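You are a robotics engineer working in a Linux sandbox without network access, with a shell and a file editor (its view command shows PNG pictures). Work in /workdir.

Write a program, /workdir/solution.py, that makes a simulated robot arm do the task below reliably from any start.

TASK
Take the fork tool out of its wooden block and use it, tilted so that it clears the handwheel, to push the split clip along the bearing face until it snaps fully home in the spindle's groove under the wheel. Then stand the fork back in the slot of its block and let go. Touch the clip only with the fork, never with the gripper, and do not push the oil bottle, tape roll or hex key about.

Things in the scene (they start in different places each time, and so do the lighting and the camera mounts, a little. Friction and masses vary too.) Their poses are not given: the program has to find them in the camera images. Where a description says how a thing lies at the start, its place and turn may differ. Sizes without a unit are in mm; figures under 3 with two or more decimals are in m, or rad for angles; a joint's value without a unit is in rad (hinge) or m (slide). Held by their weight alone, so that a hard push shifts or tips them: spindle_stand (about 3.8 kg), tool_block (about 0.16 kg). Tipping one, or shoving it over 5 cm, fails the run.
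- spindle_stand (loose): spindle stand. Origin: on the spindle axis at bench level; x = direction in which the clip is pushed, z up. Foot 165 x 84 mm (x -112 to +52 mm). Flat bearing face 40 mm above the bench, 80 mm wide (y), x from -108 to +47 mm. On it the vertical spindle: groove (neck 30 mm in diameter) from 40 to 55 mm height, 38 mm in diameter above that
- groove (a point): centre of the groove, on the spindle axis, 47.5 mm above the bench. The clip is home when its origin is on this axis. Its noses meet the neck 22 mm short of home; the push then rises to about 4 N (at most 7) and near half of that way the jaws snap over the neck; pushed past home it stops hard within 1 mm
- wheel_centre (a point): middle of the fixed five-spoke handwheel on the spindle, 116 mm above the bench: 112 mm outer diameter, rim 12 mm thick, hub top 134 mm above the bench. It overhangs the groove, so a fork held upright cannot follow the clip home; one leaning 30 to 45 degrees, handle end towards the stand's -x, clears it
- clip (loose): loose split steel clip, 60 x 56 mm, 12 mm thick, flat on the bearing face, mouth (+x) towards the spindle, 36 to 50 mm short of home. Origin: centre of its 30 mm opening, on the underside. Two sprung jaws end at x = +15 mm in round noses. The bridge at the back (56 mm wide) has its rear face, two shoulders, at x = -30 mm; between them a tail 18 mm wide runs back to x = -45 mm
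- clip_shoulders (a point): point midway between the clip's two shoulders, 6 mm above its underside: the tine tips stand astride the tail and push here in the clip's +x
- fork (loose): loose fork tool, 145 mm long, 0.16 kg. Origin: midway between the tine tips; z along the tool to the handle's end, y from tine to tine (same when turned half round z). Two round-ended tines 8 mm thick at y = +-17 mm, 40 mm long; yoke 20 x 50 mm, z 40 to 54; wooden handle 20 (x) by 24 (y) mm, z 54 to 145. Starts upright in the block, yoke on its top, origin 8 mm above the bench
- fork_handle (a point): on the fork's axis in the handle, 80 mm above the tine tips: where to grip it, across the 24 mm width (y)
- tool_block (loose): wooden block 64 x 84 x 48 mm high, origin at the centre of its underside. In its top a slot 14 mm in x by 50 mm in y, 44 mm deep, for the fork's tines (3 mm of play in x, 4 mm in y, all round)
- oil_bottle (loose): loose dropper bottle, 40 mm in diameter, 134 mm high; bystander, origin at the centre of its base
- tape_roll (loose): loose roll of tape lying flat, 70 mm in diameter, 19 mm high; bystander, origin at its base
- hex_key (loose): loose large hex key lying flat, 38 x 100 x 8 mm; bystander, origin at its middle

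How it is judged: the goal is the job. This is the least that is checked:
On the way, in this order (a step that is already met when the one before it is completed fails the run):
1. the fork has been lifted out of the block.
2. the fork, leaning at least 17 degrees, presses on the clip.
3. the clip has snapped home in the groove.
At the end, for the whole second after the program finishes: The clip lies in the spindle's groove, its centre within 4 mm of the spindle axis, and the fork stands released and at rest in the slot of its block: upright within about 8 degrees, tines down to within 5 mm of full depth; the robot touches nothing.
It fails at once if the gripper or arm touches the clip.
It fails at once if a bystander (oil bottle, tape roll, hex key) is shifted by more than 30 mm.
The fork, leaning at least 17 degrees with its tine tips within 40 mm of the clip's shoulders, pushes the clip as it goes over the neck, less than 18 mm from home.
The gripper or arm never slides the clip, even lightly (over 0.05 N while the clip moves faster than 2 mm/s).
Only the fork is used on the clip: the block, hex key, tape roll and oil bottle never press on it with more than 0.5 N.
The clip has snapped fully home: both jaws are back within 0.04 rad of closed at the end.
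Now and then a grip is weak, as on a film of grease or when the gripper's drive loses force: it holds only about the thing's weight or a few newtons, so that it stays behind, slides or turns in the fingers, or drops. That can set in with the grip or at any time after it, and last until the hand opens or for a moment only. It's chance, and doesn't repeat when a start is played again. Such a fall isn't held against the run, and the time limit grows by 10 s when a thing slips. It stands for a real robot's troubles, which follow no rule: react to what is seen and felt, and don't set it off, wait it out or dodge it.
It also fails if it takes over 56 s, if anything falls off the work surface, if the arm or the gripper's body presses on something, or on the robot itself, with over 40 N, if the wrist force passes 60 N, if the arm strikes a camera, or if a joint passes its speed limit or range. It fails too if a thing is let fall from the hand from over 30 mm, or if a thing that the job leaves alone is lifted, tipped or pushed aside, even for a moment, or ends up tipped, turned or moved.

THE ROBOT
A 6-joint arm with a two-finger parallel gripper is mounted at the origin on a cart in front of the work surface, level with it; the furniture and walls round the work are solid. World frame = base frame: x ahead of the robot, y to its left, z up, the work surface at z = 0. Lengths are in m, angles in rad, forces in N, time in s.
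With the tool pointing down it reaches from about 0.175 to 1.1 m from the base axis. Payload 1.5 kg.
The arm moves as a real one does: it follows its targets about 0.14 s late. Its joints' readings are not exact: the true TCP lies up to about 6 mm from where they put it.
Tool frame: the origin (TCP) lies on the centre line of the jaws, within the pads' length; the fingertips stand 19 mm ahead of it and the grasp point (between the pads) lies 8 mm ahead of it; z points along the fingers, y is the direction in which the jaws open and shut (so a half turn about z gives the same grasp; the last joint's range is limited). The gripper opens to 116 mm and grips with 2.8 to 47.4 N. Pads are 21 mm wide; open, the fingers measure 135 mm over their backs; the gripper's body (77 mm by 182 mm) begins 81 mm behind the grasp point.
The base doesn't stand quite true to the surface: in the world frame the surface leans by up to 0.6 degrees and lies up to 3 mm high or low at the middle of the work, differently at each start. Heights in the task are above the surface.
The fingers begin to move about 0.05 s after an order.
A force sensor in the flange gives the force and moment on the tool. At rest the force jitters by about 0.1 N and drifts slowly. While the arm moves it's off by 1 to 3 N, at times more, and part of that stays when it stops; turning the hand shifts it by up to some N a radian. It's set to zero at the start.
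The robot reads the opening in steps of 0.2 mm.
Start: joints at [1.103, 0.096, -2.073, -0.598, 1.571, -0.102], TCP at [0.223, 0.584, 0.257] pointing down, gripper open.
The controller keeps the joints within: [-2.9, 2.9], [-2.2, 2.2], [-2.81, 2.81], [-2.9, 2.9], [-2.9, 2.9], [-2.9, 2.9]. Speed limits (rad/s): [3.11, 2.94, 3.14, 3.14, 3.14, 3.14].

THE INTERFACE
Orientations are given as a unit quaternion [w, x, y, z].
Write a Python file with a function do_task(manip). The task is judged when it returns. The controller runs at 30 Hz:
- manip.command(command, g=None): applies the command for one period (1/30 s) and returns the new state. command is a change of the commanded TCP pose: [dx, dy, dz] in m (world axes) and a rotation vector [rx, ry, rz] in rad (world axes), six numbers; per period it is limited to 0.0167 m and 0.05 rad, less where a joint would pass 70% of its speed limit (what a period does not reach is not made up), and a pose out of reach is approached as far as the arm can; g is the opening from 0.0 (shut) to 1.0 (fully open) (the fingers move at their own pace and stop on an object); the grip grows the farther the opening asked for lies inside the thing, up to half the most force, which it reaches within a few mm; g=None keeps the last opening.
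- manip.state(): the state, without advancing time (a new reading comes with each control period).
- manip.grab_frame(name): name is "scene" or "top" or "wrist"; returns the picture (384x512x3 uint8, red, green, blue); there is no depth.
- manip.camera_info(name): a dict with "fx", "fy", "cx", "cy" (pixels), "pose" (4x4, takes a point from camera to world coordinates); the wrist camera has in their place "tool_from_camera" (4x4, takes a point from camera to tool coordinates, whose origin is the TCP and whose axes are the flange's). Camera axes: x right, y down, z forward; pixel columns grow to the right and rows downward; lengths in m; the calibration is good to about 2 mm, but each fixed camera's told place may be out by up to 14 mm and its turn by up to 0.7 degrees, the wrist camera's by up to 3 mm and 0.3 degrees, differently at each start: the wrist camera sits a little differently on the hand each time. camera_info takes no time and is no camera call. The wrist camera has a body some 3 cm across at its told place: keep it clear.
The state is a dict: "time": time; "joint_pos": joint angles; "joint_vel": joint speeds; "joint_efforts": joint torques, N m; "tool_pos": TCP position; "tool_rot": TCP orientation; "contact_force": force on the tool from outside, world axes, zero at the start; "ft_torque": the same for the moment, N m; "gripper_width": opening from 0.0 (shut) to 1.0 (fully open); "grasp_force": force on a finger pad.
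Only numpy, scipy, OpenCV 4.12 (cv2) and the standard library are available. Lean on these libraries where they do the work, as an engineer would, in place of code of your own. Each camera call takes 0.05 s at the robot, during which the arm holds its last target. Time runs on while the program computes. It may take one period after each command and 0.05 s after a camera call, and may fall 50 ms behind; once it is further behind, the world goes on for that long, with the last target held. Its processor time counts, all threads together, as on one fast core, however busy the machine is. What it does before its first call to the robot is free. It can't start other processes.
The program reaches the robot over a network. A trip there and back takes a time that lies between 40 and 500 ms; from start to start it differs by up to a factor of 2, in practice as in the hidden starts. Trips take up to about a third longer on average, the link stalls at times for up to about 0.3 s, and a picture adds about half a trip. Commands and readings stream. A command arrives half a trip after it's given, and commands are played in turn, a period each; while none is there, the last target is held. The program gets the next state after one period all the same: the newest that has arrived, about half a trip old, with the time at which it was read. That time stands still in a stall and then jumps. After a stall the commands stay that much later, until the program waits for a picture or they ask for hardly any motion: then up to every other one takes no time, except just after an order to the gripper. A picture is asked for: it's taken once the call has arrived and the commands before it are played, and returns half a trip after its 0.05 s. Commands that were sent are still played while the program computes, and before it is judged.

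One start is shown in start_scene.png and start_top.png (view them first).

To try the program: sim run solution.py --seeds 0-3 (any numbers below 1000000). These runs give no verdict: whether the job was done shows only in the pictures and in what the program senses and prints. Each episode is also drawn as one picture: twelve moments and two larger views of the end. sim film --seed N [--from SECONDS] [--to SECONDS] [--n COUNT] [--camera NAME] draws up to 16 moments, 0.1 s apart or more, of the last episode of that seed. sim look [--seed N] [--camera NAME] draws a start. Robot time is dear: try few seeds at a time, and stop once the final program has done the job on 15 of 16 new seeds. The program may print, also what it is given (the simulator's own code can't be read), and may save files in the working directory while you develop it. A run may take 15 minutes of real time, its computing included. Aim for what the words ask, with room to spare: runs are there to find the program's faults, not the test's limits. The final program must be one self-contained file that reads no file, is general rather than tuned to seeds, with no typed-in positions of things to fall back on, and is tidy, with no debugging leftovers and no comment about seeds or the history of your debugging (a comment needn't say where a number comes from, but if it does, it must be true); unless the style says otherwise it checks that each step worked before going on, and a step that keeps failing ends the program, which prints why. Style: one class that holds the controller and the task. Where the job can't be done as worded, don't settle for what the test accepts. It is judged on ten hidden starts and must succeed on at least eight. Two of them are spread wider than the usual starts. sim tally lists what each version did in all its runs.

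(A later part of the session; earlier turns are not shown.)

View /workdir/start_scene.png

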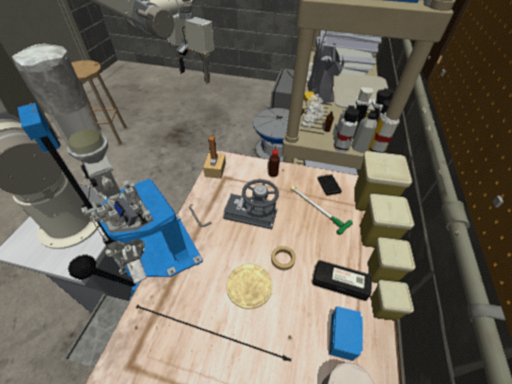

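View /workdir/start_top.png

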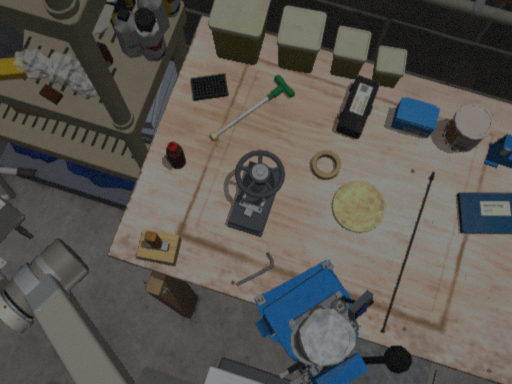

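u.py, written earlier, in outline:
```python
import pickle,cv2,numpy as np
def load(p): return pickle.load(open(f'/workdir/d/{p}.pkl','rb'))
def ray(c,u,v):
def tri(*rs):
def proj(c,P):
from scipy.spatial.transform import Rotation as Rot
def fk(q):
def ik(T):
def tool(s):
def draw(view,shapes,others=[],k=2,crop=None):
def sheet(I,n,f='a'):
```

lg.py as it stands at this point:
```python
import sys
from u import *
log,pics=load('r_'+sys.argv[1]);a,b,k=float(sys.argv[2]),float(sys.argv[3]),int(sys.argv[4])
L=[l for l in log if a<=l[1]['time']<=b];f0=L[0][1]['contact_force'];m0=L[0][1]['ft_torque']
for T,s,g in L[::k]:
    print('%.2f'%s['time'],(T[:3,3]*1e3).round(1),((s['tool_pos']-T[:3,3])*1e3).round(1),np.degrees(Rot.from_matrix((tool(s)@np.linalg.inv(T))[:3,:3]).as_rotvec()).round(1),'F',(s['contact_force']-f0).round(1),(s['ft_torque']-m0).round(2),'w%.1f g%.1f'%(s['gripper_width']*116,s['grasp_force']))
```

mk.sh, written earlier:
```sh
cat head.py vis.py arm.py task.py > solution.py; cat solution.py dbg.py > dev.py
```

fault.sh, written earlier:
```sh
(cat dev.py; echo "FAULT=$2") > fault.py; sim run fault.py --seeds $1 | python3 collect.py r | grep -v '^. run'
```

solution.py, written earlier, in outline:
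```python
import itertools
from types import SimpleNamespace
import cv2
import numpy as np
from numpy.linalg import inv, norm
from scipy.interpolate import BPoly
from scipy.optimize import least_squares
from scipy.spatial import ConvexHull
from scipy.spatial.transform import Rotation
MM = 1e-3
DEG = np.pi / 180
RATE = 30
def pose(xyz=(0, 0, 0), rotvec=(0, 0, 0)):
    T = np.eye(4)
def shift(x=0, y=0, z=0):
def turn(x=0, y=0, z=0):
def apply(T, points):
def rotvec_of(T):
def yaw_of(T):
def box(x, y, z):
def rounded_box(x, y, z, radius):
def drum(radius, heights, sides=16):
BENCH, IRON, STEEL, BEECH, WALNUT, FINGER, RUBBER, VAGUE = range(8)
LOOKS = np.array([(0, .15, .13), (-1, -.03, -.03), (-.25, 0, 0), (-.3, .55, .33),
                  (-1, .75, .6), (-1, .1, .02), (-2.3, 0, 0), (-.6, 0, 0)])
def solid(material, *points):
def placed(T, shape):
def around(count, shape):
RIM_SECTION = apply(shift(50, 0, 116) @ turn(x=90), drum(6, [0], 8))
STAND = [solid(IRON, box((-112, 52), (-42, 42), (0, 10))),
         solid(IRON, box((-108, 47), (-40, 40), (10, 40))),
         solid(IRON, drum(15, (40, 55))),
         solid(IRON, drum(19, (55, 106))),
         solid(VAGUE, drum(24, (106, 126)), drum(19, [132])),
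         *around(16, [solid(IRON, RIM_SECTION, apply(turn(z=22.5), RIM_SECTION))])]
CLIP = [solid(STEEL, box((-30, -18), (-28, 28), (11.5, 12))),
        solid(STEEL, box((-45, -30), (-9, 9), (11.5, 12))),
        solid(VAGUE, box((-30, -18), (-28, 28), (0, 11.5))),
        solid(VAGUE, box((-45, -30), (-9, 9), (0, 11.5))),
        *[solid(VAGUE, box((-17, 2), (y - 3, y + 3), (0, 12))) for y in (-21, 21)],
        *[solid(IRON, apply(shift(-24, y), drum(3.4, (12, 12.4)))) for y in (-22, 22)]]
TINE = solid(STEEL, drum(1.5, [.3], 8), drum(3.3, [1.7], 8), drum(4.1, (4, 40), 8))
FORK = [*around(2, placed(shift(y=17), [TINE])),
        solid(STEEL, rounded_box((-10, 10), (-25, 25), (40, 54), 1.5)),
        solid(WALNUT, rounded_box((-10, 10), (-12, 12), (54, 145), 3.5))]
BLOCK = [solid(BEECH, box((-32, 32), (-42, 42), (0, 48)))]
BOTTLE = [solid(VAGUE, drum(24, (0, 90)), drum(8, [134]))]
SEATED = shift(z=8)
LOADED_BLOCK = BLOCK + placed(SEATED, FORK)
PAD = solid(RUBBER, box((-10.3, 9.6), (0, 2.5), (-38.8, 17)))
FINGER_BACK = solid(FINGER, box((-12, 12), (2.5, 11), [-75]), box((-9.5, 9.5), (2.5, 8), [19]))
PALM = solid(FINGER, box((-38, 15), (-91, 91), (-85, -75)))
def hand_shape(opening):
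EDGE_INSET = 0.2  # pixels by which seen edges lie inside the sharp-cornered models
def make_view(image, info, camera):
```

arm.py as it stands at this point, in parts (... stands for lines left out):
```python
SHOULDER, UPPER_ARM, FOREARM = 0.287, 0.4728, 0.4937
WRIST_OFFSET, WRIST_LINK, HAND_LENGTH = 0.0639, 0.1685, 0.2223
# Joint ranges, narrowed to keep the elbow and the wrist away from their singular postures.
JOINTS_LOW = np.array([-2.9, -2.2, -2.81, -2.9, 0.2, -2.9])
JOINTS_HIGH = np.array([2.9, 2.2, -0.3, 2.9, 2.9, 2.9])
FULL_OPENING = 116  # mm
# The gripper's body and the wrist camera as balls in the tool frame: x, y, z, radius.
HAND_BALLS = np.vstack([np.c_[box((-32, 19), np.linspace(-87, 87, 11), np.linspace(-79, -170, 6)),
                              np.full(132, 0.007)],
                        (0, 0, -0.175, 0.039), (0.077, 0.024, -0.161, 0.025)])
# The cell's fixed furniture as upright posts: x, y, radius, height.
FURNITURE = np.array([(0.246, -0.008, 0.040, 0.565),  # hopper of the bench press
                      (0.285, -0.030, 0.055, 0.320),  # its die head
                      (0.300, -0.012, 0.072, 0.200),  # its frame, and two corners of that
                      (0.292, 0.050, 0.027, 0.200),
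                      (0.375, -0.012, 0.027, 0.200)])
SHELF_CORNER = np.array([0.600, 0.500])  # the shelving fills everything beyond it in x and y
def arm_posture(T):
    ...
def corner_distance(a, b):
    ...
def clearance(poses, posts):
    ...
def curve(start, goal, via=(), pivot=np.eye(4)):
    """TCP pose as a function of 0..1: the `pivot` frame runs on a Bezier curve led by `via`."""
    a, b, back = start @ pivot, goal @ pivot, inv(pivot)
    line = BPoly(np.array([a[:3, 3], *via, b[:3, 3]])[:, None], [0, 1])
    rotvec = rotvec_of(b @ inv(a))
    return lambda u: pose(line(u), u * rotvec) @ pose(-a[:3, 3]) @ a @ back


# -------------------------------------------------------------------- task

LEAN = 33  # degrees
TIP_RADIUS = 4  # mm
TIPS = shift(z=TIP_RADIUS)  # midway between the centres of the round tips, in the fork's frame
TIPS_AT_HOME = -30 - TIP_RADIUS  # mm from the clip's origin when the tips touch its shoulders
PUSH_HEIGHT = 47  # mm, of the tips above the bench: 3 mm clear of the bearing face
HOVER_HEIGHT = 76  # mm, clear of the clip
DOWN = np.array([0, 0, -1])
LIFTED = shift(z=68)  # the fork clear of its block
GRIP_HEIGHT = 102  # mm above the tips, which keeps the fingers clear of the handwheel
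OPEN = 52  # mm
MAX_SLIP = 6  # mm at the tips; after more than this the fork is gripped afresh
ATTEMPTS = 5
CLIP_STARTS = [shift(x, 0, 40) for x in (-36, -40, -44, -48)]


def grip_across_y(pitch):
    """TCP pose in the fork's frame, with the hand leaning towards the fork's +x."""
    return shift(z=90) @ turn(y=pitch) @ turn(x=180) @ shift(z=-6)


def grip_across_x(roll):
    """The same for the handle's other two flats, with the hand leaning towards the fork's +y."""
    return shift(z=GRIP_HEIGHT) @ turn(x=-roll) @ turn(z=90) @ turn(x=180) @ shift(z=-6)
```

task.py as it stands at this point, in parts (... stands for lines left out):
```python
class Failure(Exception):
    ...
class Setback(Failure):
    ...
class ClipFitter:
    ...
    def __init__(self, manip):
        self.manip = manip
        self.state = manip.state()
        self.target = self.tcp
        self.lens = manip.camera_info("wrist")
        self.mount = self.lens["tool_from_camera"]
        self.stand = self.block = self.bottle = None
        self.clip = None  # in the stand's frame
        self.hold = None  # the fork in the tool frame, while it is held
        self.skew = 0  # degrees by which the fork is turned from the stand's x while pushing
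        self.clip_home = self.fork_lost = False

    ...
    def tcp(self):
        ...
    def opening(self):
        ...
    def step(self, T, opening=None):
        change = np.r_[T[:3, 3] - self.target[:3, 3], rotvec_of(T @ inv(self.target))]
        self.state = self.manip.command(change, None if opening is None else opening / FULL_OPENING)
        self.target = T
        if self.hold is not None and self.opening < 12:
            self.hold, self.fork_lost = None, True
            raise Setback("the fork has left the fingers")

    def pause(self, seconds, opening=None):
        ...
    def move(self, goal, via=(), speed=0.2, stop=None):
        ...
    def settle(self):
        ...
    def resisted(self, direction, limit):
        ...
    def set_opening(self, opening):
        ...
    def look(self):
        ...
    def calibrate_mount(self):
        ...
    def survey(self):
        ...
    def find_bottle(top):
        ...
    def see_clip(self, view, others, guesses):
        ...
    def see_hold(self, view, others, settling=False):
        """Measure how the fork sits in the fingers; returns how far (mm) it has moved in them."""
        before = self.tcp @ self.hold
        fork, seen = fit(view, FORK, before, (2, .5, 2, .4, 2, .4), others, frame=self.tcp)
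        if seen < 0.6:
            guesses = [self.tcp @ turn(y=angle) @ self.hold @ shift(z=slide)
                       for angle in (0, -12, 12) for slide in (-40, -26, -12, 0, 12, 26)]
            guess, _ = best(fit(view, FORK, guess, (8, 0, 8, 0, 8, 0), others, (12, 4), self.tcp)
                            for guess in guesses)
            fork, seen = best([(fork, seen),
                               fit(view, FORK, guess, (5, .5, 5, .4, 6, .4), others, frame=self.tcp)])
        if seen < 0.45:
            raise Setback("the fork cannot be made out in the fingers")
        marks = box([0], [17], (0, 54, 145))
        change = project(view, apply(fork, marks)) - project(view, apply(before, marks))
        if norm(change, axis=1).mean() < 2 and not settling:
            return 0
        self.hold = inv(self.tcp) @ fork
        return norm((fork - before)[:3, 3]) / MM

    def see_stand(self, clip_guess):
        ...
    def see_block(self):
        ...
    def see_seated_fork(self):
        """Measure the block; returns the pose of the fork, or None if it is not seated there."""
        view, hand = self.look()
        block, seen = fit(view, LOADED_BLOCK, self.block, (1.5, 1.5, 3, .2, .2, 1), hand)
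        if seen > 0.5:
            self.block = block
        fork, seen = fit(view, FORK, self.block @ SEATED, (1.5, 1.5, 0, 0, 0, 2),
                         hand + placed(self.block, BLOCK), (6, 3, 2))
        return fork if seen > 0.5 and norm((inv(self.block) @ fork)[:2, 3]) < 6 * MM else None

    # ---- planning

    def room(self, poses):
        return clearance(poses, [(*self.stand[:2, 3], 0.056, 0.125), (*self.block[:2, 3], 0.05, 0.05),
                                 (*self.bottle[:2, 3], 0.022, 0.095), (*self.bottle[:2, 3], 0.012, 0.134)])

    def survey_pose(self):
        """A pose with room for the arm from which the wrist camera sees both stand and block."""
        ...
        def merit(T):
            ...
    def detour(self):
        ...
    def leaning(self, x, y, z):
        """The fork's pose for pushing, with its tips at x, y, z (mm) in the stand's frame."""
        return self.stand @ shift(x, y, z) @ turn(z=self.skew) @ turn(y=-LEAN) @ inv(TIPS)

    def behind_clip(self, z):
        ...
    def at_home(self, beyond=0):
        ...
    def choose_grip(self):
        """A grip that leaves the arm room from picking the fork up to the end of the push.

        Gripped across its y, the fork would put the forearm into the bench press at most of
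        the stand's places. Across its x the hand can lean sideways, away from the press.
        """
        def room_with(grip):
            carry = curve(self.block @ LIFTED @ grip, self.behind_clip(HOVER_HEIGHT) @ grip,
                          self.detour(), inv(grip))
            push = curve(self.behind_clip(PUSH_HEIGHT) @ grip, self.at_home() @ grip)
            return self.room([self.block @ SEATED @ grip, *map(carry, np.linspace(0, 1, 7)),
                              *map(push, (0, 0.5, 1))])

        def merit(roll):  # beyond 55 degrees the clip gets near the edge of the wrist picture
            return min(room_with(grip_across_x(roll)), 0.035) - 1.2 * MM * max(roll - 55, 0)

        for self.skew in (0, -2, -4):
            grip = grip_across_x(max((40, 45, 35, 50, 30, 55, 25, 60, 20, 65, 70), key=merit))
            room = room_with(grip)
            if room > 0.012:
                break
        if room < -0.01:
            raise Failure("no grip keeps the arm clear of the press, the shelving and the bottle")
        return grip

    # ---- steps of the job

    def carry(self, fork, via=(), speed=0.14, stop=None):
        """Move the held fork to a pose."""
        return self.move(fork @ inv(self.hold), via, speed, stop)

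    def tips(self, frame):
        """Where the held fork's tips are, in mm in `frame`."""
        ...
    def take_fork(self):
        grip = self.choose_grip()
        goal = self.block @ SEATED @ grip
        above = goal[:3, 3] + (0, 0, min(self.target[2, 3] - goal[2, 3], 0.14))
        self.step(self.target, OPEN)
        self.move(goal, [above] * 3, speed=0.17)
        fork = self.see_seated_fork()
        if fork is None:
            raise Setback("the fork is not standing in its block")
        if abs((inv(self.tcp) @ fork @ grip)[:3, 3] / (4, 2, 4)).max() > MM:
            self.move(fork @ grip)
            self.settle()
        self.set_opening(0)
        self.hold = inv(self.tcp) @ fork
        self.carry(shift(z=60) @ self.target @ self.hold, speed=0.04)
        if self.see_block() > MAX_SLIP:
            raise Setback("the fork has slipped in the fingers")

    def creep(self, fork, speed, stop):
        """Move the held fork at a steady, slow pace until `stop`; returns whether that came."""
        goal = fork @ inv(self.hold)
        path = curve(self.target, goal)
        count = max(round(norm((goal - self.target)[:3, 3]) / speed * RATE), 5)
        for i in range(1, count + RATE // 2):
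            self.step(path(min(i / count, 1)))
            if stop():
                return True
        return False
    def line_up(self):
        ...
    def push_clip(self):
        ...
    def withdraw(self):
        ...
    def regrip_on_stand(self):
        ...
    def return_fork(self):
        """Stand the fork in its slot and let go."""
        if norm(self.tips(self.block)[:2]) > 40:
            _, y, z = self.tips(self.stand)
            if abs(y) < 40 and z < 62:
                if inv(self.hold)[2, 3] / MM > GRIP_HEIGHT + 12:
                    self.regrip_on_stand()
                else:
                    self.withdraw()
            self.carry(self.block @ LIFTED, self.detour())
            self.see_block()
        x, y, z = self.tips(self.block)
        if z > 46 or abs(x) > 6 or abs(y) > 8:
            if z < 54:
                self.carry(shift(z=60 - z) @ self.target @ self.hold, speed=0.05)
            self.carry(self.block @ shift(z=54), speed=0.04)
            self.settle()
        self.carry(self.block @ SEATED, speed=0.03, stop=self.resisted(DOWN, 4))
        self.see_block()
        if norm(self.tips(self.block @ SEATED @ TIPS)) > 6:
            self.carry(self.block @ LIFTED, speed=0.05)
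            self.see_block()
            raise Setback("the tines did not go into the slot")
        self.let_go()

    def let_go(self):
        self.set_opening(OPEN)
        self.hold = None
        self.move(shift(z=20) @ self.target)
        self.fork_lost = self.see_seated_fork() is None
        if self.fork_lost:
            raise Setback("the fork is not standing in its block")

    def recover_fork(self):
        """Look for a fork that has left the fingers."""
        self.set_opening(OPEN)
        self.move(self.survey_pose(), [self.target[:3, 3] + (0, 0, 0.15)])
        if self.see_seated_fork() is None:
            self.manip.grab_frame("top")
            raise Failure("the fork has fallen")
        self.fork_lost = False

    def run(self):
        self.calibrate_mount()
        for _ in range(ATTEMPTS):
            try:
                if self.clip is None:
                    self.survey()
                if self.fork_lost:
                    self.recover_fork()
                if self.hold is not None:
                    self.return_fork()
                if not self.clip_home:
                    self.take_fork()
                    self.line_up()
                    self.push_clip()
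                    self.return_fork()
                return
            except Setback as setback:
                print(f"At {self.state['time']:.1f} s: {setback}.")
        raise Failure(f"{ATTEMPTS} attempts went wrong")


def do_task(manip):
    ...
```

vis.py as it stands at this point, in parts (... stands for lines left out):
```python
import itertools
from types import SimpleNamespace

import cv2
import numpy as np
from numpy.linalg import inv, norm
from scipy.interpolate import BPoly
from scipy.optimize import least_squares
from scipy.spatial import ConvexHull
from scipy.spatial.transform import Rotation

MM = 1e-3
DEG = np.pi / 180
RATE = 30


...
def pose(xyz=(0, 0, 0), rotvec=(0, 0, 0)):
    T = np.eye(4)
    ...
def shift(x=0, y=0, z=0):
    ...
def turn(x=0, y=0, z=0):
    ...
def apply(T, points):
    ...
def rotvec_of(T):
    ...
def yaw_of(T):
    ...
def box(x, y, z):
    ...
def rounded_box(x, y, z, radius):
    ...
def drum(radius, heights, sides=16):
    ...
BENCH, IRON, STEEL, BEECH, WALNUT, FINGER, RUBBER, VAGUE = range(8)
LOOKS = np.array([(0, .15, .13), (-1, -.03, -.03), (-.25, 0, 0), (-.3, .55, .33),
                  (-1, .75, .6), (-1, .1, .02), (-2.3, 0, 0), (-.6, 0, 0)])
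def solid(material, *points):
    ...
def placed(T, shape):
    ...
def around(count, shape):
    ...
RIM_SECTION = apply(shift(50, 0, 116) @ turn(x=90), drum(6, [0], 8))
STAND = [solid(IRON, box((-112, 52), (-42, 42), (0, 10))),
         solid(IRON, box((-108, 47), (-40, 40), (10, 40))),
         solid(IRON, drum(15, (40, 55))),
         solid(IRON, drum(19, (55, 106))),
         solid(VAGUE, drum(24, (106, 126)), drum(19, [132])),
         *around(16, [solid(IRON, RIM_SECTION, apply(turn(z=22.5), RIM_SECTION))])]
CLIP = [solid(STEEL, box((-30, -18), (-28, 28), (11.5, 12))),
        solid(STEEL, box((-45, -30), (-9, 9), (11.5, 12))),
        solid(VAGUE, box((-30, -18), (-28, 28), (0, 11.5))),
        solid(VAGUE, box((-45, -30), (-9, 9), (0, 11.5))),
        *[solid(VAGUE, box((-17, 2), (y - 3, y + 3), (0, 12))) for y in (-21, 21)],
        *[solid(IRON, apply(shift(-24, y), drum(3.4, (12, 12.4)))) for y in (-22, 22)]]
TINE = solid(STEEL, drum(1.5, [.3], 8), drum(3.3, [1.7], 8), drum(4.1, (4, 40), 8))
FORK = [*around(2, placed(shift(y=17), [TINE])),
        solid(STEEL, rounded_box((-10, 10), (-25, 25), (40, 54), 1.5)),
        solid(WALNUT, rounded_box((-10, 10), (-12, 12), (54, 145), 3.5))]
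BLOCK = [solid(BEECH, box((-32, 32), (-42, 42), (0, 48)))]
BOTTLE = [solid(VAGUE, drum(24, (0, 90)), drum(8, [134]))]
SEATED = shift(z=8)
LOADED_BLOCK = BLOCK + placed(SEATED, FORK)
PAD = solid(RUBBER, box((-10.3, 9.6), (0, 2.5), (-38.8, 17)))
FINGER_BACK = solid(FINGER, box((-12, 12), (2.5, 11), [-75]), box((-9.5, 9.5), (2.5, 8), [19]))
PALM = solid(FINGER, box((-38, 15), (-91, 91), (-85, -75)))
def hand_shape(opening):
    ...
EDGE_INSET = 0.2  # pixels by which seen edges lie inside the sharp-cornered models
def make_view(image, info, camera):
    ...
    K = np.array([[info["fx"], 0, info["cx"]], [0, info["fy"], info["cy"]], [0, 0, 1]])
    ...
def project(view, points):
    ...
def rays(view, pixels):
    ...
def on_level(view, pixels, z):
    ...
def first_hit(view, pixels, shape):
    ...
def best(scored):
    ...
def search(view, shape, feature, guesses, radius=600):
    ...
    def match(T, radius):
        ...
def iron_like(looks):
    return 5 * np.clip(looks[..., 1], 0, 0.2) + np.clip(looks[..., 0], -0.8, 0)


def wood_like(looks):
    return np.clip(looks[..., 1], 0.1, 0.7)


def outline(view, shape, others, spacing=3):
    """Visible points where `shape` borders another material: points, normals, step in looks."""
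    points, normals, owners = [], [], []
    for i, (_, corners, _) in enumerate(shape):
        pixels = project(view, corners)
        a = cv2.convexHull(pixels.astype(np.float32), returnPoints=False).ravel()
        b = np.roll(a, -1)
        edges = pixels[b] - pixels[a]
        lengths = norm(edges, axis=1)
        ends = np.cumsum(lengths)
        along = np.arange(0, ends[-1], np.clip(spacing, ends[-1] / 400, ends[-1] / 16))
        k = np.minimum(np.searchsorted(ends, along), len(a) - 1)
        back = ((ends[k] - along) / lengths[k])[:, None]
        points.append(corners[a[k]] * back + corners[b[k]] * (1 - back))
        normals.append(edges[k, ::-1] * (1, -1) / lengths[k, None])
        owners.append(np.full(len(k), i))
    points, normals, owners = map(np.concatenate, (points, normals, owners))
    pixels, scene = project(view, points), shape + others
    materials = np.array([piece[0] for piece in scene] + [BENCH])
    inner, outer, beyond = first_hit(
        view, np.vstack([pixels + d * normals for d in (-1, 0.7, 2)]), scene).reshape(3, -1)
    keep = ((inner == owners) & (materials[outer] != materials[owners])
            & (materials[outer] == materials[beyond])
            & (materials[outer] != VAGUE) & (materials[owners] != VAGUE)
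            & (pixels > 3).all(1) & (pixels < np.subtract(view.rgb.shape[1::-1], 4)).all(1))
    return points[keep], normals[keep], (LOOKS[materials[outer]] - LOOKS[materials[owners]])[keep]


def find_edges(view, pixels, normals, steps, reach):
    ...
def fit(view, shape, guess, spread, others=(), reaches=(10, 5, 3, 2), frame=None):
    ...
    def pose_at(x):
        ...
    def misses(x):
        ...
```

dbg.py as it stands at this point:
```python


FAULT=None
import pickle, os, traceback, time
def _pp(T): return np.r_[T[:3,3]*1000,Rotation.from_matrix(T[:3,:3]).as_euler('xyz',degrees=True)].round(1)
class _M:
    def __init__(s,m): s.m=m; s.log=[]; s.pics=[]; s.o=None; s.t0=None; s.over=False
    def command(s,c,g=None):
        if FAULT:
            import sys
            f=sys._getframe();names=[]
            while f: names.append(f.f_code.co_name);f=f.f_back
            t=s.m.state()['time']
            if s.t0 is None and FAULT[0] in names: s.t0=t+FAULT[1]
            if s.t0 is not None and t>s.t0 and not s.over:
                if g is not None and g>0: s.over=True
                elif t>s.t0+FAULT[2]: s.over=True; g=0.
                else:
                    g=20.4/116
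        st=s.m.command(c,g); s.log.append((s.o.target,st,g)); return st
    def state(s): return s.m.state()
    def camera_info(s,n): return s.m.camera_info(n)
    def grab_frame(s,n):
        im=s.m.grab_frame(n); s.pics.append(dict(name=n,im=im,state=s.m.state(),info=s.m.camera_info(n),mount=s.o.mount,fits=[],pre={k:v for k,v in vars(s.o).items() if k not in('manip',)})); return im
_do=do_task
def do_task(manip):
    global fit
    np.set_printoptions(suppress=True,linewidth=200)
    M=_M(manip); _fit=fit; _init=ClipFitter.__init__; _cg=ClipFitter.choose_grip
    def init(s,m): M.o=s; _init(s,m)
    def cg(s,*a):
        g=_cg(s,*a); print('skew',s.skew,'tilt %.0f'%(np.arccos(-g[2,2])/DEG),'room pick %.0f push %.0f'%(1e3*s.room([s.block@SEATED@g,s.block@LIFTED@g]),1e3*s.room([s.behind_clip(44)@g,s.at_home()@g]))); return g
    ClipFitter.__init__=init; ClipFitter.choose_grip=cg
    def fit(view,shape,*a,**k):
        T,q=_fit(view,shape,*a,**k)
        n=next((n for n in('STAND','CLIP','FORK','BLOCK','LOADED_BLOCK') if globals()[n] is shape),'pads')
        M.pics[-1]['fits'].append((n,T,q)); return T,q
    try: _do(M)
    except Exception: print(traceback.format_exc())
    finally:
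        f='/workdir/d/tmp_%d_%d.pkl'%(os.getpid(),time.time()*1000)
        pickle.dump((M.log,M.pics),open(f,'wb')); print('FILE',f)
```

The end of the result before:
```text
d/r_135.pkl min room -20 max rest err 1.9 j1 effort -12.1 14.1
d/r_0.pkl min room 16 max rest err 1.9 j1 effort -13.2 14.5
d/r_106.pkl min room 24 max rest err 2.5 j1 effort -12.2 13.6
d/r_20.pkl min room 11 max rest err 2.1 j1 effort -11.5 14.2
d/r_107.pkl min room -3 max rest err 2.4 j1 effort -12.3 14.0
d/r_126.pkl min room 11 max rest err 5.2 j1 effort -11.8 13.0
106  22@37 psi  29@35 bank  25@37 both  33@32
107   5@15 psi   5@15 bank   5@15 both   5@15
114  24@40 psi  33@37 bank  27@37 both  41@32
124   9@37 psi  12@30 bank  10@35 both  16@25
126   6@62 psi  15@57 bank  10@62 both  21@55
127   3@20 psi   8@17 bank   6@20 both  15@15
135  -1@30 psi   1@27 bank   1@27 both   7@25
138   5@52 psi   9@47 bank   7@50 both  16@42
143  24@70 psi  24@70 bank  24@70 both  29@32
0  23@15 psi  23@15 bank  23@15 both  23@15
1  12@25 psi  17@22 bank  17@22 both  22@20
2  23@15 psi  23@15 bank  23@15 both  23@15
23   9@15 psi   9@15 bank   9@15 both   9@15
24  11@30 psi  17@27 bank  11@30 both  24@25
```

```bash
cd /workdir; cat > c9.py <<'E'
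from u import *
from solution import *
import glob
for f in sorted(glob.glob('d/r_*.pkl')):
    log,p=load(f[2:-4]);R=[]
    for l in log[::2]:
        B=arm_posture(tool(l[1]))[1];d=corner_distance(.6-B[:,0],.5-B[:,1])-B[:,3];i=d.argmin();R.append((d[i],i,l[1]['time'],B[i]))
    r=min(R,key=lambda r:r[0])
    if r[0]<.025: print(f,round(r[0]*1e3),r[1],r[2],r[3].round(3))
log,p=load('r_126')
print([(l[1]['time'],round(1e3*norm(l[1]['tool_pos']-l[0][:3,3]),1)) for l,m in zip(log[12:],log) if np.allclose(l[0],m[0]) and norm(l[1]['tool_pos']-l[0][:3,3])>.002])
E
python3 c9.py; python3 lg.py 126 10 15 4 | cut -c1-110
```

```text
d/r_0.pkl 16 174 21.7583 [0.559 0.514 0.301 0.025]
d/r_1.pkl 6 172 4.9083 [0.587 0.505 0.278 0.007]
d/r_106.pkl 24 174 21.4917 [0.586 0.453 0.256 0.025]
d/r_107.pkl -3 174 5.2917 [0.578 0.5   0.287 0.025]
d/r_135.pkl -20 174 23.6833 [0.604 0.495 0.242 0.025]
d/r_138.pkl 3 172 23.8167 [0.59  0.515 0.232 0.007]
d/r_23.pkl 2 174 5.2583 [0.573 0.506 0.29  0.025]
d/r_24.pkl -9 172 40.3917 [0.611 0.502 0.301 0.007]
[(10.6917, np.float64(5.2)), (10.8333, np.float64(2.8)), (10.8667, np.float64(2.4)), (10.9, np.float64(2.1))]
10.00 [461.2 119.1 168. ] [-5.7 32.7  8.9] [ 0.8  2.5 -2. ] F [0. 0. 0.] [0. 0. 0.] w19.8 g23.6
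10.13 [462.9 113.2 167.1] [-4.4 25.9  7.7] [ 0.7  1.8 -1.4] F [-0.1 -0.5 -0.3] [0.01 0.03 0.  ] w19.8 g23.6
10.26 [463.9 109.5 166.4] [-3.2 20.   6.3] [ 0.5  1.2 -1. ] F [-0.  -1.1  0.1] [-0.01  0.06 -0.02] w19.8 g23.6
10.39 [464.3 108.3 166.2] [-1.5 13.5  5.2] [ 0.4  0.6 -0.5] F [-0.1 -0.8 -0.3] [-0.01  0.08 -0.01] w19.8 g23.6
10.53 [464.3 108.3 166.2] [0.  7.7 4.1] [ 0.3  0.  -0.1] F [ 0.2 -0.6 -0. ] [-0.01  0.07 -0.01] w19.8 g23.6
10.67 [464.3 108.3 166.2] [0.8 4.5 3.3] [ 0.3 -0.2  0.1] F [-0.2 -0.3  0.3] [-0.03  0.07  0.  ] w19.8 g23.6
10.69 [464.3 108.3 166.2] [0.8 4.1 3.1] [ 0.3 -0.3  0.2] F [ 0.  -0.3  0.1] [-0.02  0.07  0.  ] w19.8 g23.6
10.93 [464.3 108.3 166.2] [0.3 1.3 1.2] [ 0.1 -0.1  0.1] F [-0.3 -0.8 -0.3] [-0.01  0.09 -0.  ] w19.8 g23.6
11.28 [464.3 108.3 166. ] [0.  0.2 0.4] [ 0. -0.  0.] F [-0.3 -0.5  0.6] [-0.01  0.1  -0.01] w19.8 g23.6
11.41 [463.6 108.3 160.6] [0.7 0.2 5.6] [ 0. -0. -0.] F [ 0.1 -0.2  0.4] [-0.03  0.07 -0.01] w19.8 g23.6
11.54 [462.6 108.3 153.2] [1.5 0.  9.8] [ 0.1 -0.1 -0.1] F [-0.  -1.   0.9] [-0.03  0.06  0.01] w19.8 g23.6
11.68 [462.4 108.3 150.9] [ 0.7 -0.7  4.4] [-0.   0.1 -0.1] F [-0.3 -0.8  0.3] [ 0.01  0.09 -0.01] w19.8 g23.6
11.82 [462.4 108.3 150.9] [-0.3 -1.2 -0.7] [-0.1  0.3 -0.1] F [ 0.2 -1.1  0.2] [ 0.02  0.09 -0.02] w19.8 g23.6
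11.94 [462.4 108.3 150.9] [-0.1 -1.2 -0.6] [-0.1  0.1 -0.1] F [ 0.1 -0.5  0.3] [-0.01  0.08 -0.01] w19.8 g23.6
12.08 [462.4 108.3 150.9] [-0.1 -1.1 -0.5] [-0.1  0.1 -0.1] F [-0.1 -0.5  0.2] [-0.02  0.08 -0.01] w19.8 g23.6
12.21 [462.4 108.3 149.9] [-0.1 -1.1  0.5] [-0.   0.1 -0.1] F [-0.1 -1.   0.4] [-0.02  0.07  0.  ] w19.8 g23.6
12.35 [462.4 108.3 147.1] [ 0.1 -0.6  3.6] [ 0.  -0.1 -0.1] F [-0.1 -1.2  0.5] [-0.02  0.07 -0.01] w19.8 g23.6
12.48 [462.4 108.3 143.5] [-0.3 -0.2  5. ] [ 0.  -0.1 -0. ] F [ 0.  -0.7 -0.2] [-0.02  0.07 -0.01] w19.8 g23.6
12.61 [462.4 108.2 140.2] [-1.1 -0.4  4.2] [-0.   0.1  0. ] F [ 0.  -0.2  0.3] [-0.02  0.09  0.01] w19.8 g23.6
12.74 [462.4 108.2 138.2] [-1.8 -0.8  2. ] [-0.1  0.2  0. ] F [-0.  -0.7  0.1] [-0.    0.08 -0.01] w19.8 g23.6
12.88 [462.4 108.2 137.9] [-2.3 -1.1 -0.6] [-0.2  0.3  0. ] F [ 0.2 -0.6  0.5] [-0.    0.09 -0.01] w19.8 g23.6
13.02 [462.4 108.2 137.9] [-1.5 -0.7 -0.8] [-0.1  0.2  0. ] F [ 0.  -0.9  0.1] [-0.01  0.07 -0.02] w19.8 g23.6
13.14 [462.4 108.2 137.9] [-0.5 -0.1 -0.2] [-0.  0.  0.] F [-0.2 -0.6  0.4] [-0.02  0.07  0.  ] w19.8 g23.6
13.27 [462.4 108.2 137.9] [-0.3  0.1 -0.1] [-0.  0.  0.] F [-0. -1.  0.] [-0.01  0.09 -0.  ] w19.8 g23.6
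13.42 [462.5 108.3 137.9] [-0.2  0.1 -0. ] [-0.  0.  0.] F [-0.2 -0.9  0.1] [-0.01  0.09 -0.  ] w19.8 g23.6
13.54 [463.  108.5 137.9] [-0.7 -0.1  0. ] [-0. -0.  0.] F [-0.1 -0.9  0.2] [-0.02  0.1  -0.01] w19.8 g23.6
13.68 [464.4 109.1 138. ] [-1.5 -0.4  0.3] [ 0.  -0.1  0. ] F [-0.2 -0.8  0.3] [-0.01  0.09 -0.01] w19.8 g23.6
13.82 [466.4 110.  138. ] [-2.3 -0.7  0.4] [ 0.1 -0.1  0. ] F [-0.4 -1.1  0.1] [-0.03  0.11 -0.03] w19.8 g23.6
13.86 [469.  111.3 138. ] [-4.5 -1.6  0.4] [ 0.1 -0.1  0. ] F [-0.2 -0.8  0. ] [-0.03  0.13 -0.02] w19.8 g23.6
14.07 [472.2 112.7 138. ] [-4.5 -1.3  0.7] [ 0.1 -0.3  0.1] F [-0.6 -1.  -0.2] [-0.02  0.12 -0.03] w19.8 g23.6
14.22 [475.9 114.4 138. ] [-6.6 -2.1  0.4] [ 0.1 -0.1  0.1] F [-0.2 -1.2  0.3] [-0.02  0.12 -0.06] w19.8 g23.6
14.34 [479.8 116.2 138. ] [-7.8 -2.3  0.2] [ 0.  -0.1  0.1] F [-0.2 -1.4 -0.2] [-0.02  0.11 -0.04] w19.8 g23.6
14.48 [484.  118.1 138.1] [-8.1 -2.   0.1] [ 0.  -0.   0.2] F [-0.6 -1.5 -0.3] [-0.03  0.13 -0.03] w19.8 g23.6
14.61 [488.2 120.  138.1] [-8.7 -2.1  0. ] [ 0.  -0.   0.2] F [-0.6 -0.8  0.7] [-0.02  0.11 -0.05] w19.8 g23.6
14.75 [492.3 121.9 138.1] [-8.3 -2.7  0. ] [-0.  -0.   0.1] F [-0.3 -1.2  0.7] [-0.03  0.12 -0.04] w19.8 g23.6
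14.88 [496.2 123.7 138.2] [-8.2 -3.2 -0.1] [-0.  0.  0.] F [-0.2 -0.6 -0.1] [-0.02  0.13 -0.05] w19.8 g23.6
```

```bash
cd /workdir; python3 - <<'E'
s=open('arm.py').read()
s=s.replace("-0.161, 0.025)","-0.161, 0.018)").replace("LEAN = 33","LEAN = 32")
open('arm.py','w').write(s)
s=open('task.py').read()
s=s.replace('''        for self.skew in (0, -2, -4):
            grip = grip_across_x(max((40, 45, 35, 50, 30, 55, 25, 60, 20, 65, 70), key=merit))
            room = room_with(grip)
            if room > 0.012:
''','''        for self.skew in (0, -2, -4):
            roll = max((40, 45, 35, 50, 30, 55, 25, 60, 20, 65, 15), key=merit)
            grip = grip_across_x(max((roll, roll - 2.5, roll + 2.5), key=merit))
            room = room_with(grip)
            if room > 0.018:
''')
s=s.replace('''        return self.stand @ shift(x, y, z) @ turn(z=self.skew) @ turn(y=-LEAN) @ inv(TIPS)''','''        aside = turn(x=0.75 * self.skew, z=self.skew)
        return self.stand @ shift(x, y, z) @ aside @ turn(y=-LEAN) @ inv(TIPS)''')
s=s.replace("# degrees by which the fork is turned from the stand's x while pushing","# degrees by which the pushing fork is turned to make room for the arm")
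s=s.replace('''        if seen < 0.45:
            raise Setback("the fork cannot be made out in the fingers")
''','''        handle = apply(inv(self.tcp) @ fork, box([0], [0], range(54, 146, 7)))
        if seen < 0.5 or cdist(handle, box([0], [0], range(-39, 18, 7))).min() > 20 * MM:
            raise Setback("the fork cannot be made out in the fingers")
''').replace("        if seen < 0.6:\n            guesses","        if seen < 0.75:\n            guesses")
open('task.py','w').write(s)
E
sed -i 's/^from scipy.spatial.transform/from scipy.spatial.distance import cdist\nfrom scipy.spatial.transform/' vis.py; sh mk.sh
cat > c10.py <<'E'
from u import *
from solution import *
import time
rng=np.random.default_rng(0);bad=0;n=0;t=time.process_time()
for sd in (0,8,103,106,107,111,126,135,138):
  log,P=load('r_%d'%sd)
  for p in P[5:8]:
    if p['pre']['hold'] is None: continue
    for k in range(4):
        o=ClipFitter.__new__(ClipFitter);vars(o).update(p['pre']);o.state=p['state'];true=o.hold
        a,sl=rng.uniform(-15,15)*(k%2),rng.uniform(-30,40);o.hold=turn(y=a)@true@shift(z=sl)
        v=make_view(p['im'],p['info'],o.tcp@o.mount);ot=placed(o.tcp,hand_shape(20))+placed(o.block,BLOCK)
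        if any(f[0]=='STAND' for f in p['fits']): ot+=placed(o.stand,STAND)
        try: o.see_hold(v,ot);e=norm((o.hold-true)[:3,3])*1e3
        except Setback: e=999
        n+=1
        if e>3.5: bad+=1;print(sd,p['state']['time'],round(a),round(sl),round(e,1))
print(bad,n,(time.process_time()-t)/n)
E
python3 c10.py
cat > c11.py <<'E'
from u import *
from solution import *
rng=np.random.default_rng(0);o=ClipFitter.__new__(ClipFitter);R=[]
for s,(o.stand,o.block,o.bottle) in load('poses2').items():
    u=rng.uniform(0,.8);c=o.block[:3,3]*(1-u)+u*apply(o.stand,[-.13,.05,0]);yaw=rng.uniform(-180,180)
    F=pose(c)@turn(z=yaw)@shift(z=10)@turn(y=90);bb=(-1,)
    for p in (30,45,60,75):
      for cam in (0,180):
        g=shift(z=95)@turn(y=-p)@turn(x=180)@turn(z=cam)@shift(z=-12);a=o.room([F@g]);b=max(o.room([o.block@z@turn(z=f)@g for z in (SEATED,LIFTED)]) for f in (0,180));bb=max(bb,(min(a,b),p,cam))
    R.append((round(yaw),round(bb[0]*1e3),*bb[1:]))
print(sorted(R),np.mean([r[1]>8 for r in R]))
E
python3 c11.py
```

```text
0 10.2917 0 -11 4.1
0 21.225 5 15 8.7
111 11.8167 14 9 9.5
111 18.9667 0 -10 6.2
111 21.8167 0 14 6.7
126 11.1417 -15 -4 8.5
135 19.9333 0 -13 3.8
138 12.175 14 10 4.6
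138 23.1083 -10 -3 4.0
138 23.1083 -12 -2 5.8
10 108 0.16550762847222222
[(-179, 39, 45, 180), (-174, 23, 45, 180), (-174, 49, 60, 0), (-170, 19, 45, 180), (-168, -25, 45, 180), (-161, 21, 60, 180), (-159, -19, 75, 180), (-156, 4, 60, 180), (-156, 19, 60, 180), (-142, 31, 60, 180), (-135, -30, 60, 180), (-126, -35, 75, 180), (-117, -35, 75, 180), (-109, -28, 75, 180), (-99, -61, 75, 180), (-96, -35, 75, 0), (-94, -24, 75, 180), (-93, -26, 75, 180), (-83, -28, 75, 180), (-76, -36, 75, 0), (-68, -34, 75, 0), (-64, -27, 30, 180), (-58, -30, 60, 180), (-51, -38, 75, 180), (-42, -35, 75, 0), (-40, -29, 75, 0), (-28, 0, 60, 180), (-27, -38, 75, 180), (-25, -8, 60, 180), (-14, -22, 75, 0), (-1, -37, 45, 0), (5, -22, 30, 0), (14, -10, 60, 0), (15, -16, 60, 0), (22, -5, 30, 0), (29, -10, 30, 0), (44, -14, 45, 0), (53, -16, 75, 180), (54, -10, 60, 0), (62, 7, 60, 0), (80, 20, 60, 0), (82, -9, 60, 180), (83, -11, 60, 0), (84, 21, 60, 0), (84, 50, 45, 0), (103, 56, 60, 0), (107, 62, 60, 180), (116, 30, 45, 180), (120, 72, 60, 0), (131, 76, 60, 0), (140, 25, 30, 180), (140, 58, 45, 0), (149, 46, 60, 180), (152, 40, 60, 0), (154, 38, 60, 0), (155, 47, 45, 0), (156, 46, 45, 0), (157, 58, 45, 0), (159, 51, 45, 0), (164, 73, 60, 0), (165, 37, 45, 180), (168, 8, 45, 0), (170, 80, 60, 0), (173, 58, 45, 0), (178, 38, 45, 180)] 0.4461538461538462
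```

```bash
cd /workdir; python3 - <<'E'
s=open('arm.py').read()
a=s.index("def grip_across_y")
s=s[:a]+'''def grip_across_x(roll):
    """TCP pose in the fork's frame, with the hand leaning towards the fork's +y."""
    return shift(z=GRIP_HEIGHT) @ turn(x=-roll) @ turn(z=90) @ turn(x=180) @ shift(z=-6)


def grip_across_y(pitch, spin):
    """The same for a fork that lies flat: the fingertips stay 4 mm above the bench."""
    rise = 7 * np.sin(pitch * DEG) + 9.5 * abs(np.cos(pitch * DEG)) - 6
    return shift(-rise, 0, 90) @ turn(y=-pitch) @ turn(x=180) @ turn(z=spin) @ shift(z=-12)
'''
s=s.replace("GRIP_HEIGHT = 102","LYING = shift(z=10) @ turn(y=90) @ shift(z=-100)  # the fork flat, its handle's middle at the origin\nGRIP_HEIGHT = 102")
s=s.replace('''    a, b, back = start @ pivot''','''    spin = arm_posture(goal)[0][5] - arm_posture(start)[0][5]
    if abs(spin) > 2.4:  # the shortest turn might run the last joint into its stop
        unspun = curve(start, goal @ turn(z=-spin / DEG), via)
        return lambda u: unspun(u) @ turn(z=u * spin / DEG)
    a, b, back = start @ pivot''')
s=s.replace('''# -------------------------------------------------------------------- task''','''def arch(start, goal):
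    """Leading points for a curve that goes up from one pose, over the work, and down to another."""
    return [(*T[:2, 3], max(T[2, 3], 0.26)) for T in (start, start, goal, goal)]


# -------------------------------------------------------------------- task''')
open('arm.py','w').write(s)
s=open('vis.py').read()
s=s.replace("def outline(",'''def handle_like(looks):
    return np.clip(looks[..., 2], 0, 0.6)


def outline(''')
open('vis.py','w').write(s)
s=open('task.py').read()
a=s.index("        if seen < 0.75:\n            guesses");b=s.index("        handle = apply(")
s=s[:a]+'''        if seen < 0.88:
            guesses = [self.tcp @ turn(y=angle) @ self.hold @ shift(z=slide)
                       for angle in (0, -12, 12) for slide in (-40, -26, -12, 0, 12, 26)]
            guess, _ = best(fit(view, FORK, guess, (8, 0, 8, 0, 8, 0), others, (12, 4), self.tcp)
                            for guess in guesses)
            moved, moved_seen = fit(view, FORK, guess, (8, .5, 8, .4, 8, .4), others, frame=self.tcp)
            if moved_seen > seen + 0.05:
                fork, seen = moved, moved_seen
'''+s[b:]
s=s.replace('''    # ---- planning
''','''    def see_fallen_fork(self):
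        """The pose of a fork that lies flat on the bench."""
        view, hand = self.look()
        others = hand + placed(self.block, BLOCK) + placed(self.stand, STAND)
        bare = SimpleNamespace(**{**vars(view), "looks": view.looks.copy()})
        for _, corners, _ in others:
            hull = cv2.convexHull(project(view, corners).astype(np.int32))
            cv2.fillConvexPoly(bare.looks, hull, np.median(view.looks[::8, ::8], (0, 1)).tolist())
        middle = pose((self.stand + self.block)[:3, 3] / 2)
        guesses = [middle @ turn(z=yaw) @ LYING for yaw in range(0, 360, 12)]
        fork, _ = search(bare, FORK, handle_like, guesses)
        spots = [fork @ inv(LYING) @ turn(z=yaw) for yaw in (0, 180)]
        fork, seen = best(fit(view, FORK, spot @ LYING, (8, 8, 0, 0, 0, 8), others, frame=spot)
                          for spot in spots)
        if seen < 0.55:
            raise Failure("the fork has fallen and is not seen lying flat on the bench")
        return fork

    # ---- planning
''')
s=s.replace('''    # ---- steps of the job
''','''    def plan_transfer(self, fork, goals, pitches):
        """A grip on the lying fork and a goal for it that leave the arm room, or None."""
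        def room_with(grip, goal):
            start = shift(z=RAISE) @ fork
            room = self.room([fork @ grip, goal @ grip, shift(z=-RAISE) @ goal @ grip])
            if room > 0:
                path = curve(start @ grip, goal @ grip, arch(start, goal)[1:3], inv(grip))
                room = min(room, self.room(map(path, np.linspace(0, 1, 9))), 0.03)
            return room

        grips = [grip_across_y(pitch, spin) for spin in (180, 0) for pitch in pitches]
        plan, room = best((plan, room_with(*plan)) for plan in itertools.product(grips, goals))
        return plan if room > 0.008 else None

    def lies_free(self, fork):
        """Whether a fork lying like this keeps clear of the stand, the block and the bottle."""
        line = apply(fork, box([0], [0], range(0, 146, 29)))
        return all((line @ planes[:, :3].T + planes[:, 3]).max(1).min() > 0.03 for _, _, planes in
                   placed(self.stand, STAND[:2]) + placed(self.block, BLOCK) + placed(self.bottle, BOTTLE))

    # ---- steps of the job
''')
a=s.index("    def recover_fork");b=s.index("    def run(")
s=s[:a]+'''    def transfer(self, fork, grip, goal):
        """Pick the lying fork up and bring it to `goal`."""
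        above = shift(z=15) @ fork @ grip
        self.move(above, arch(self.target, above), speed=0.25)
        self.settle()
        self.move(fork @ grip, speed=0.025, stop=self.resisted(DOWN, 4))
        self.set_opening(0)
        self.hold = inv(self.tcp) @ fork
        start = shift(z=RAISE) @ fork
        self.carry(start)
        self.carry(goal, arch(start, goal)[1:3], speed=0.25)

    def stand_fork_up(self, fork):
        """Put the lying fork into its block, first turning it on the bench if the arm needs that."""
        upright = [self.block @ LIFTED @ turn(z=yaw) for yaw in (0, 180)]
        slanted = (45, 60, 30, 75)
        plan = self.plan_transfer(fork, upright, slanted)
        for along, yaw in itertools.product((0.04, 0, 0.1, -0.05), (140, 110, 170, 85, 200)):
            if plan is not None:
                break
            spot = pose(apply(fork, (0.01, 0, along))) @ turn(z=yaw) @ shift(x=-30)
            turned = spot @ LYING
            if self.lies_free(turned) and (then := self.plan_transfer(turned, upright, slanted)):
                if first := self.plan_transfer(fork, [shift(z=RAISE) @ turned], (90, 105, 75, 120)):
                    self.transfer(fork, *first)
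                    self.carry(shift(z=2) @ turned, speed=0.05, stop=self.resisted(DOWN, 5))
                    self.set_opening(OPEN)
                    self.hold, fork, plan = None, turned, then
        if plan is None:
            raise Failure("the fork has fallen where the arm has no room to pick it up")
        self.transfer(fork, *plan)
        self.see_block()
        self.insert_fork()

    def recover_fork(self):
        """Look for a fork that has left the fingers, and stand it in its block again."""
        self.set_opening(OPEN)
        self.rise_to_survey()
        if self.see_seated_fork() is None:
            self.stand_fork_up(self.see_fallen_fork())
            self.rise_to_survey()
            if self.see_seated_fork() is None:
                raise Setback("the fork is not standing in its block")
        self.fork_lost = False

    def rise_to_survey(self):
        goal = self.survey_pose()
        self.move(shift(z=60) @ self.target)
        self.move(goal, arch(self.target, goal)[:1], speed=0.25)

'''+s[b:]
s=s.replace('''            self.see_block()
        x, y, z = self.tips(self.block)
''','''            self.see_block()
        self.insert_fork()
        self.move(shift(z=20) @ self.target)
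        if self.see_seated_fork() is None:
            self.fork_lost = True
            raise Setback("the fork is not standing in its block")

    def insert_fork(self):
        """Lower the fork from above the block into the slot, and let go once it is seen seated."""
        reversed_fork = (self.tcp @ self.hold)[:3, 0] @ self.block[:3, 0] < 0
        slot = self.block @ turn(z=180 * reversed_fork)
        x, y, z = self.tips(slot)
''')
a=s.index("        x, y, z = self.tips(slot)");b=s.index("        self.let_go()")
s=s[:a]+s[a:b].replace("self.block @","slot @")+"        self.set_opening(OPEN)\n        self.hold = None\n\n"+s[s.index("    def transfer("):]
s=s.replace('''                if self.fork_lost:
                    self.recover_fork()
                if self.hold is not None:
                    self.return_fork()
''','''                if self.hold is not None:
                    self.return_fork()
                if self.fork_lost:
                    self.recover_fork()
''')
s=s.replace('''        if fork is None:
            raise Setback("the fork is not standing''','''        if fork is None:
            self.fork_lost = True
            raise Setback("the fork is not standing''')
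s=s.replace('''        self.target = T
        if self.hold''','''        self.target = T
        self.forces.append(self.state["contact_force"])
        if norm(self.forces[-1] - self.forces[0]) > 35:
            raise Failure("the hand has run into something")
        if self.hold''').replace("        self.lens =","        self.forces = deque(maxlen=RATE)\n        self.lens =")
open('task.py','w').write(s)
s=open('dbg.py').read()
s=s.replace("g=20.4/116","g=FAULT[3]/116");open('dbg.py','w').write(s)
E
sed -i 's/^from types/from collections import deque\nfrom types/' vis.py; sh mk.sh; python3 c10.py; sh fault.sh 21,25,26,27 "('line_up',0.9,0.6,28)"; python3 -c "
from u import *
I=[]
for s in (21,25,26,27):
  P=load('r_%d'%s)[1];I+=[P[min(6,len(P)-1)]['im'][:,:,::-1]]
sheet(I,2)"
```

View /workdir/pics/a.png

```text
0 10.2917 0 -11 4.1
126 11.1417 -15 -4 8.5
135 19.9333 0 -13 3.8
138 12.175 14 10 4.6
138 23.1083 -10 -3 4.0
138 23.1083 -12 -2 5.8
6 108 0.19568689485185187
seed 21: ran (15.15 s, 0.48 s of it while the program computed)
  peaks (forces smoothed over 0.04 s; joint_speed as a share of its limit): {'wrist_N': 5.84, 'joint_speed': 0.3}
  printed:
    skew 0 tilt 40 room pick 50 push 84
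    At 9.7 s: the fork has left the fingers.
    Stopped: the fork has fallen and is not seen lying flat on the bench.
seed 25: ran (21.82 s, 1.15 s of it while the program computed)
  peaks (forces smoothed over 0.04 s; joint_speed as a share of its limit): {'wrist_N': 14.44, 'joint_speed': 0.27}
  printed:
    skew 0 tilt 40 room pick 104 push 73
    At 11.4 s: the fork cannot be made out in the fingers.
    At 17.0 s: the fork is not standing in its block.
    Traceback (most recent call last):
      File "/workdir/fault.py", line 966, in do_task
        try: _do(M)
             ~~~^^^
      File "/workdir/fault.py", line 925, in do_task
        ClipFitter(manip).run()
        ~~~~~~~~~~~~~~~~~~~~~^^
      File "/workdir/fault.py", line 911, in run
        self.recover_fork()
        ~~~~~~~~~~~~~~~~~^^
      File "/workdir/fault.py", line 891, in recover_fork
        self.stand_fork_up(self.see_fallen_fork())
        ~~~~~~~~~~~~~~~~~~^^^^^^^^^^^^^^^^^^^^^^^^
      File "/workdir/fault.py", line 868, in stand_fork_up
        plan = self.plan_transfer(fork, upright, slanted)
      File "/workdir/fault.py", line 718, in plan_transfer
        plan, room = best((plan, room_with(*plan)) for plan in itertools.product(grips, goals))
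                     ~~~~^^^^^^^^^^^^^^^^^^^^^^^^^^^^^^^^^^^^^^^^^^^^^^^^^^^^^^^^^^^^^^^^^^^^^^
      File "/workdir/fault.py", line 164, in best
        return max(scored, key=lambda pair: pair[1])
      File "/workdir/fault.py", line 718, in <genexpr>
        plan, room = best((plan, room_with(*plan)) for plan in itertools.product(grips, goals))
                                 ~~~~~~~~~^^^^^^^
      File "/workdir/fault.py", line 710, in room_with
        start = shift(z=RAISE) @ fork
                        ^^^^^
    NameError: name 'RAISE' is not defined. Did you mean: 'RATE'?
    
seed 26: ran (15.47 s, 0.49 s of it while the program computed)
  peaks (forces smoothed over 0.04 s; joint_speed as a share of its limit): {'wrist_N': 3.73, 'joint_speed': 0.3}
  printed:
    skew 0 tilt 40 room pick 50 push 63
    At 9.9 s: the fork has left the fingers.
    Traceback (most recent call last):
      File "/workdir/fault.py", line 966, in do_task
        try: _do(M)
             ~~~^^^
      File "/workdir/fault.py", line 925, in do_task
        ClipFitter(manip).run()
        ~~~~~~~~~~~~~~~~~~~~~^^
      File "/workdir/fault.py", line 911, in run
        self.recover_fork()
        ~~~~~~~~~~~~~~~~~^^
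      File "/workdir/fault.py", line 891, in recover_fork
        self.stand_fork_up(self.see_fallen_fork())
        ~~~~~~~~~~~~~~~~~~^^^^^^^^^^^^^^^^^^^^^^^^
      File "/workdir/fault.py", line 868, in stand_fork_up
        plan = self.plan_transfer(fork, upright, slanted)
      File "/workdir/fault.py", line 718, in plan_transfer
        plan, room = best((plan, room_with(*plan)) for plan in itertools.product(grips, goals))
                     ~~~~^^^^^^^^^^^^^^^^^^^^^^^^^^^^^^^^^^^^^^^^^^^^^^^^^^^^^^^^^^^^^^^^^^^^^^
      File "/workdir/fault.py", line 164, in best
        return max(scored, key=lambda pair: pair[1])
      File "/workdir/fault.py", line 718, in <genexpr>
        plan, room = best((plan, room_with(*plan)) for plan in itertools.product(grips, goals))
                                 ~~~~~~~~~^^^^^^^
      File "/workdir/fault.py", line 710, in room_with
        start = shift(z=RAISE) @ fork
                        ^^^^^
    NameError: name 'RAISE' is not defined. Did you mean: 'RATE'?
    
seed 27: ran (16.48 s, 0.57 s of it while the program computed)
  peaks (forces smoothed over 0.04 s; joint_speed as a share of its limit): {'wrist_N': 2.51, 'joint_speed': 0.3}
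  printed:
    skew 0 tilt 40 room pick 97 push 79
    At 10.9 s: the fork has left the fingers.
    Traceback (most recent call last):
      File "/workdir/fault.py", line 966, in do_task
        try: _do(M)
             ~~~^^^
      File "/workdir/fault.py", line 925, in do_task
        ClipFitter(manip).run()
        ~~~~~~~~~~~~~~~~~~~~~^^
      File "/workdir/fault.py", line 911, in run
        self.recover_fork()
        ~~~~~~~~~~~~~~~~~^^
      File "/workdir/fault.py", line 891, in recover_fork
        self.stand_fork_up(self.see_fallen_fork())
        ~~~~~~~~~~~~~~~~~~^^^^^^^^^^^^^^^^^^^^^^^^
      File "/workdir/fault.py", line 868, in stand_fork_up
        plan = self.plan_transfer(fork, upright, slanted)
      File "/workdir/fault.py", line 718, in plan_transfer
        plan, room = best((plan, room_with(*plan)) for plan in itertools.product(grips, goals))
                     ~~~~^^^^^^^^^^^^^^^^^^^^^^^^^^^^^^^^^^^^^^^^^^^^^^^^^^^^^^^^^^^^^^^^^^^^^^
      File "/workdir/fault.py", line 164, in best
        return max(scored, key=lambda pair: pair[1])
      File "/workdir/fault.py", line 718, in <genexpr>
        plan, room = best((plan, room_with(*plan)) for plan in itertools.product(grips, goals))
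                                 ~~~~~~~~~^^^^^^^
      File "/workdir/fault.py", line 710, in room_with
        start = shift(z=RAISE) @ fork
                        ^^^^^
    NameError: name 'RAISE' is not defined. Did you mean: 'RATE'?
    
seed 21 drawn, picture: /workdir/pics/film_41_21.png
seed 25 drawn, picture: /workdir/pics/film_41_25.png
seed 26 drawn, picture: /workdir/pics/film_41_26.png
seed 27 drawn, picture: /workdir/pics/film_41_27.png
```

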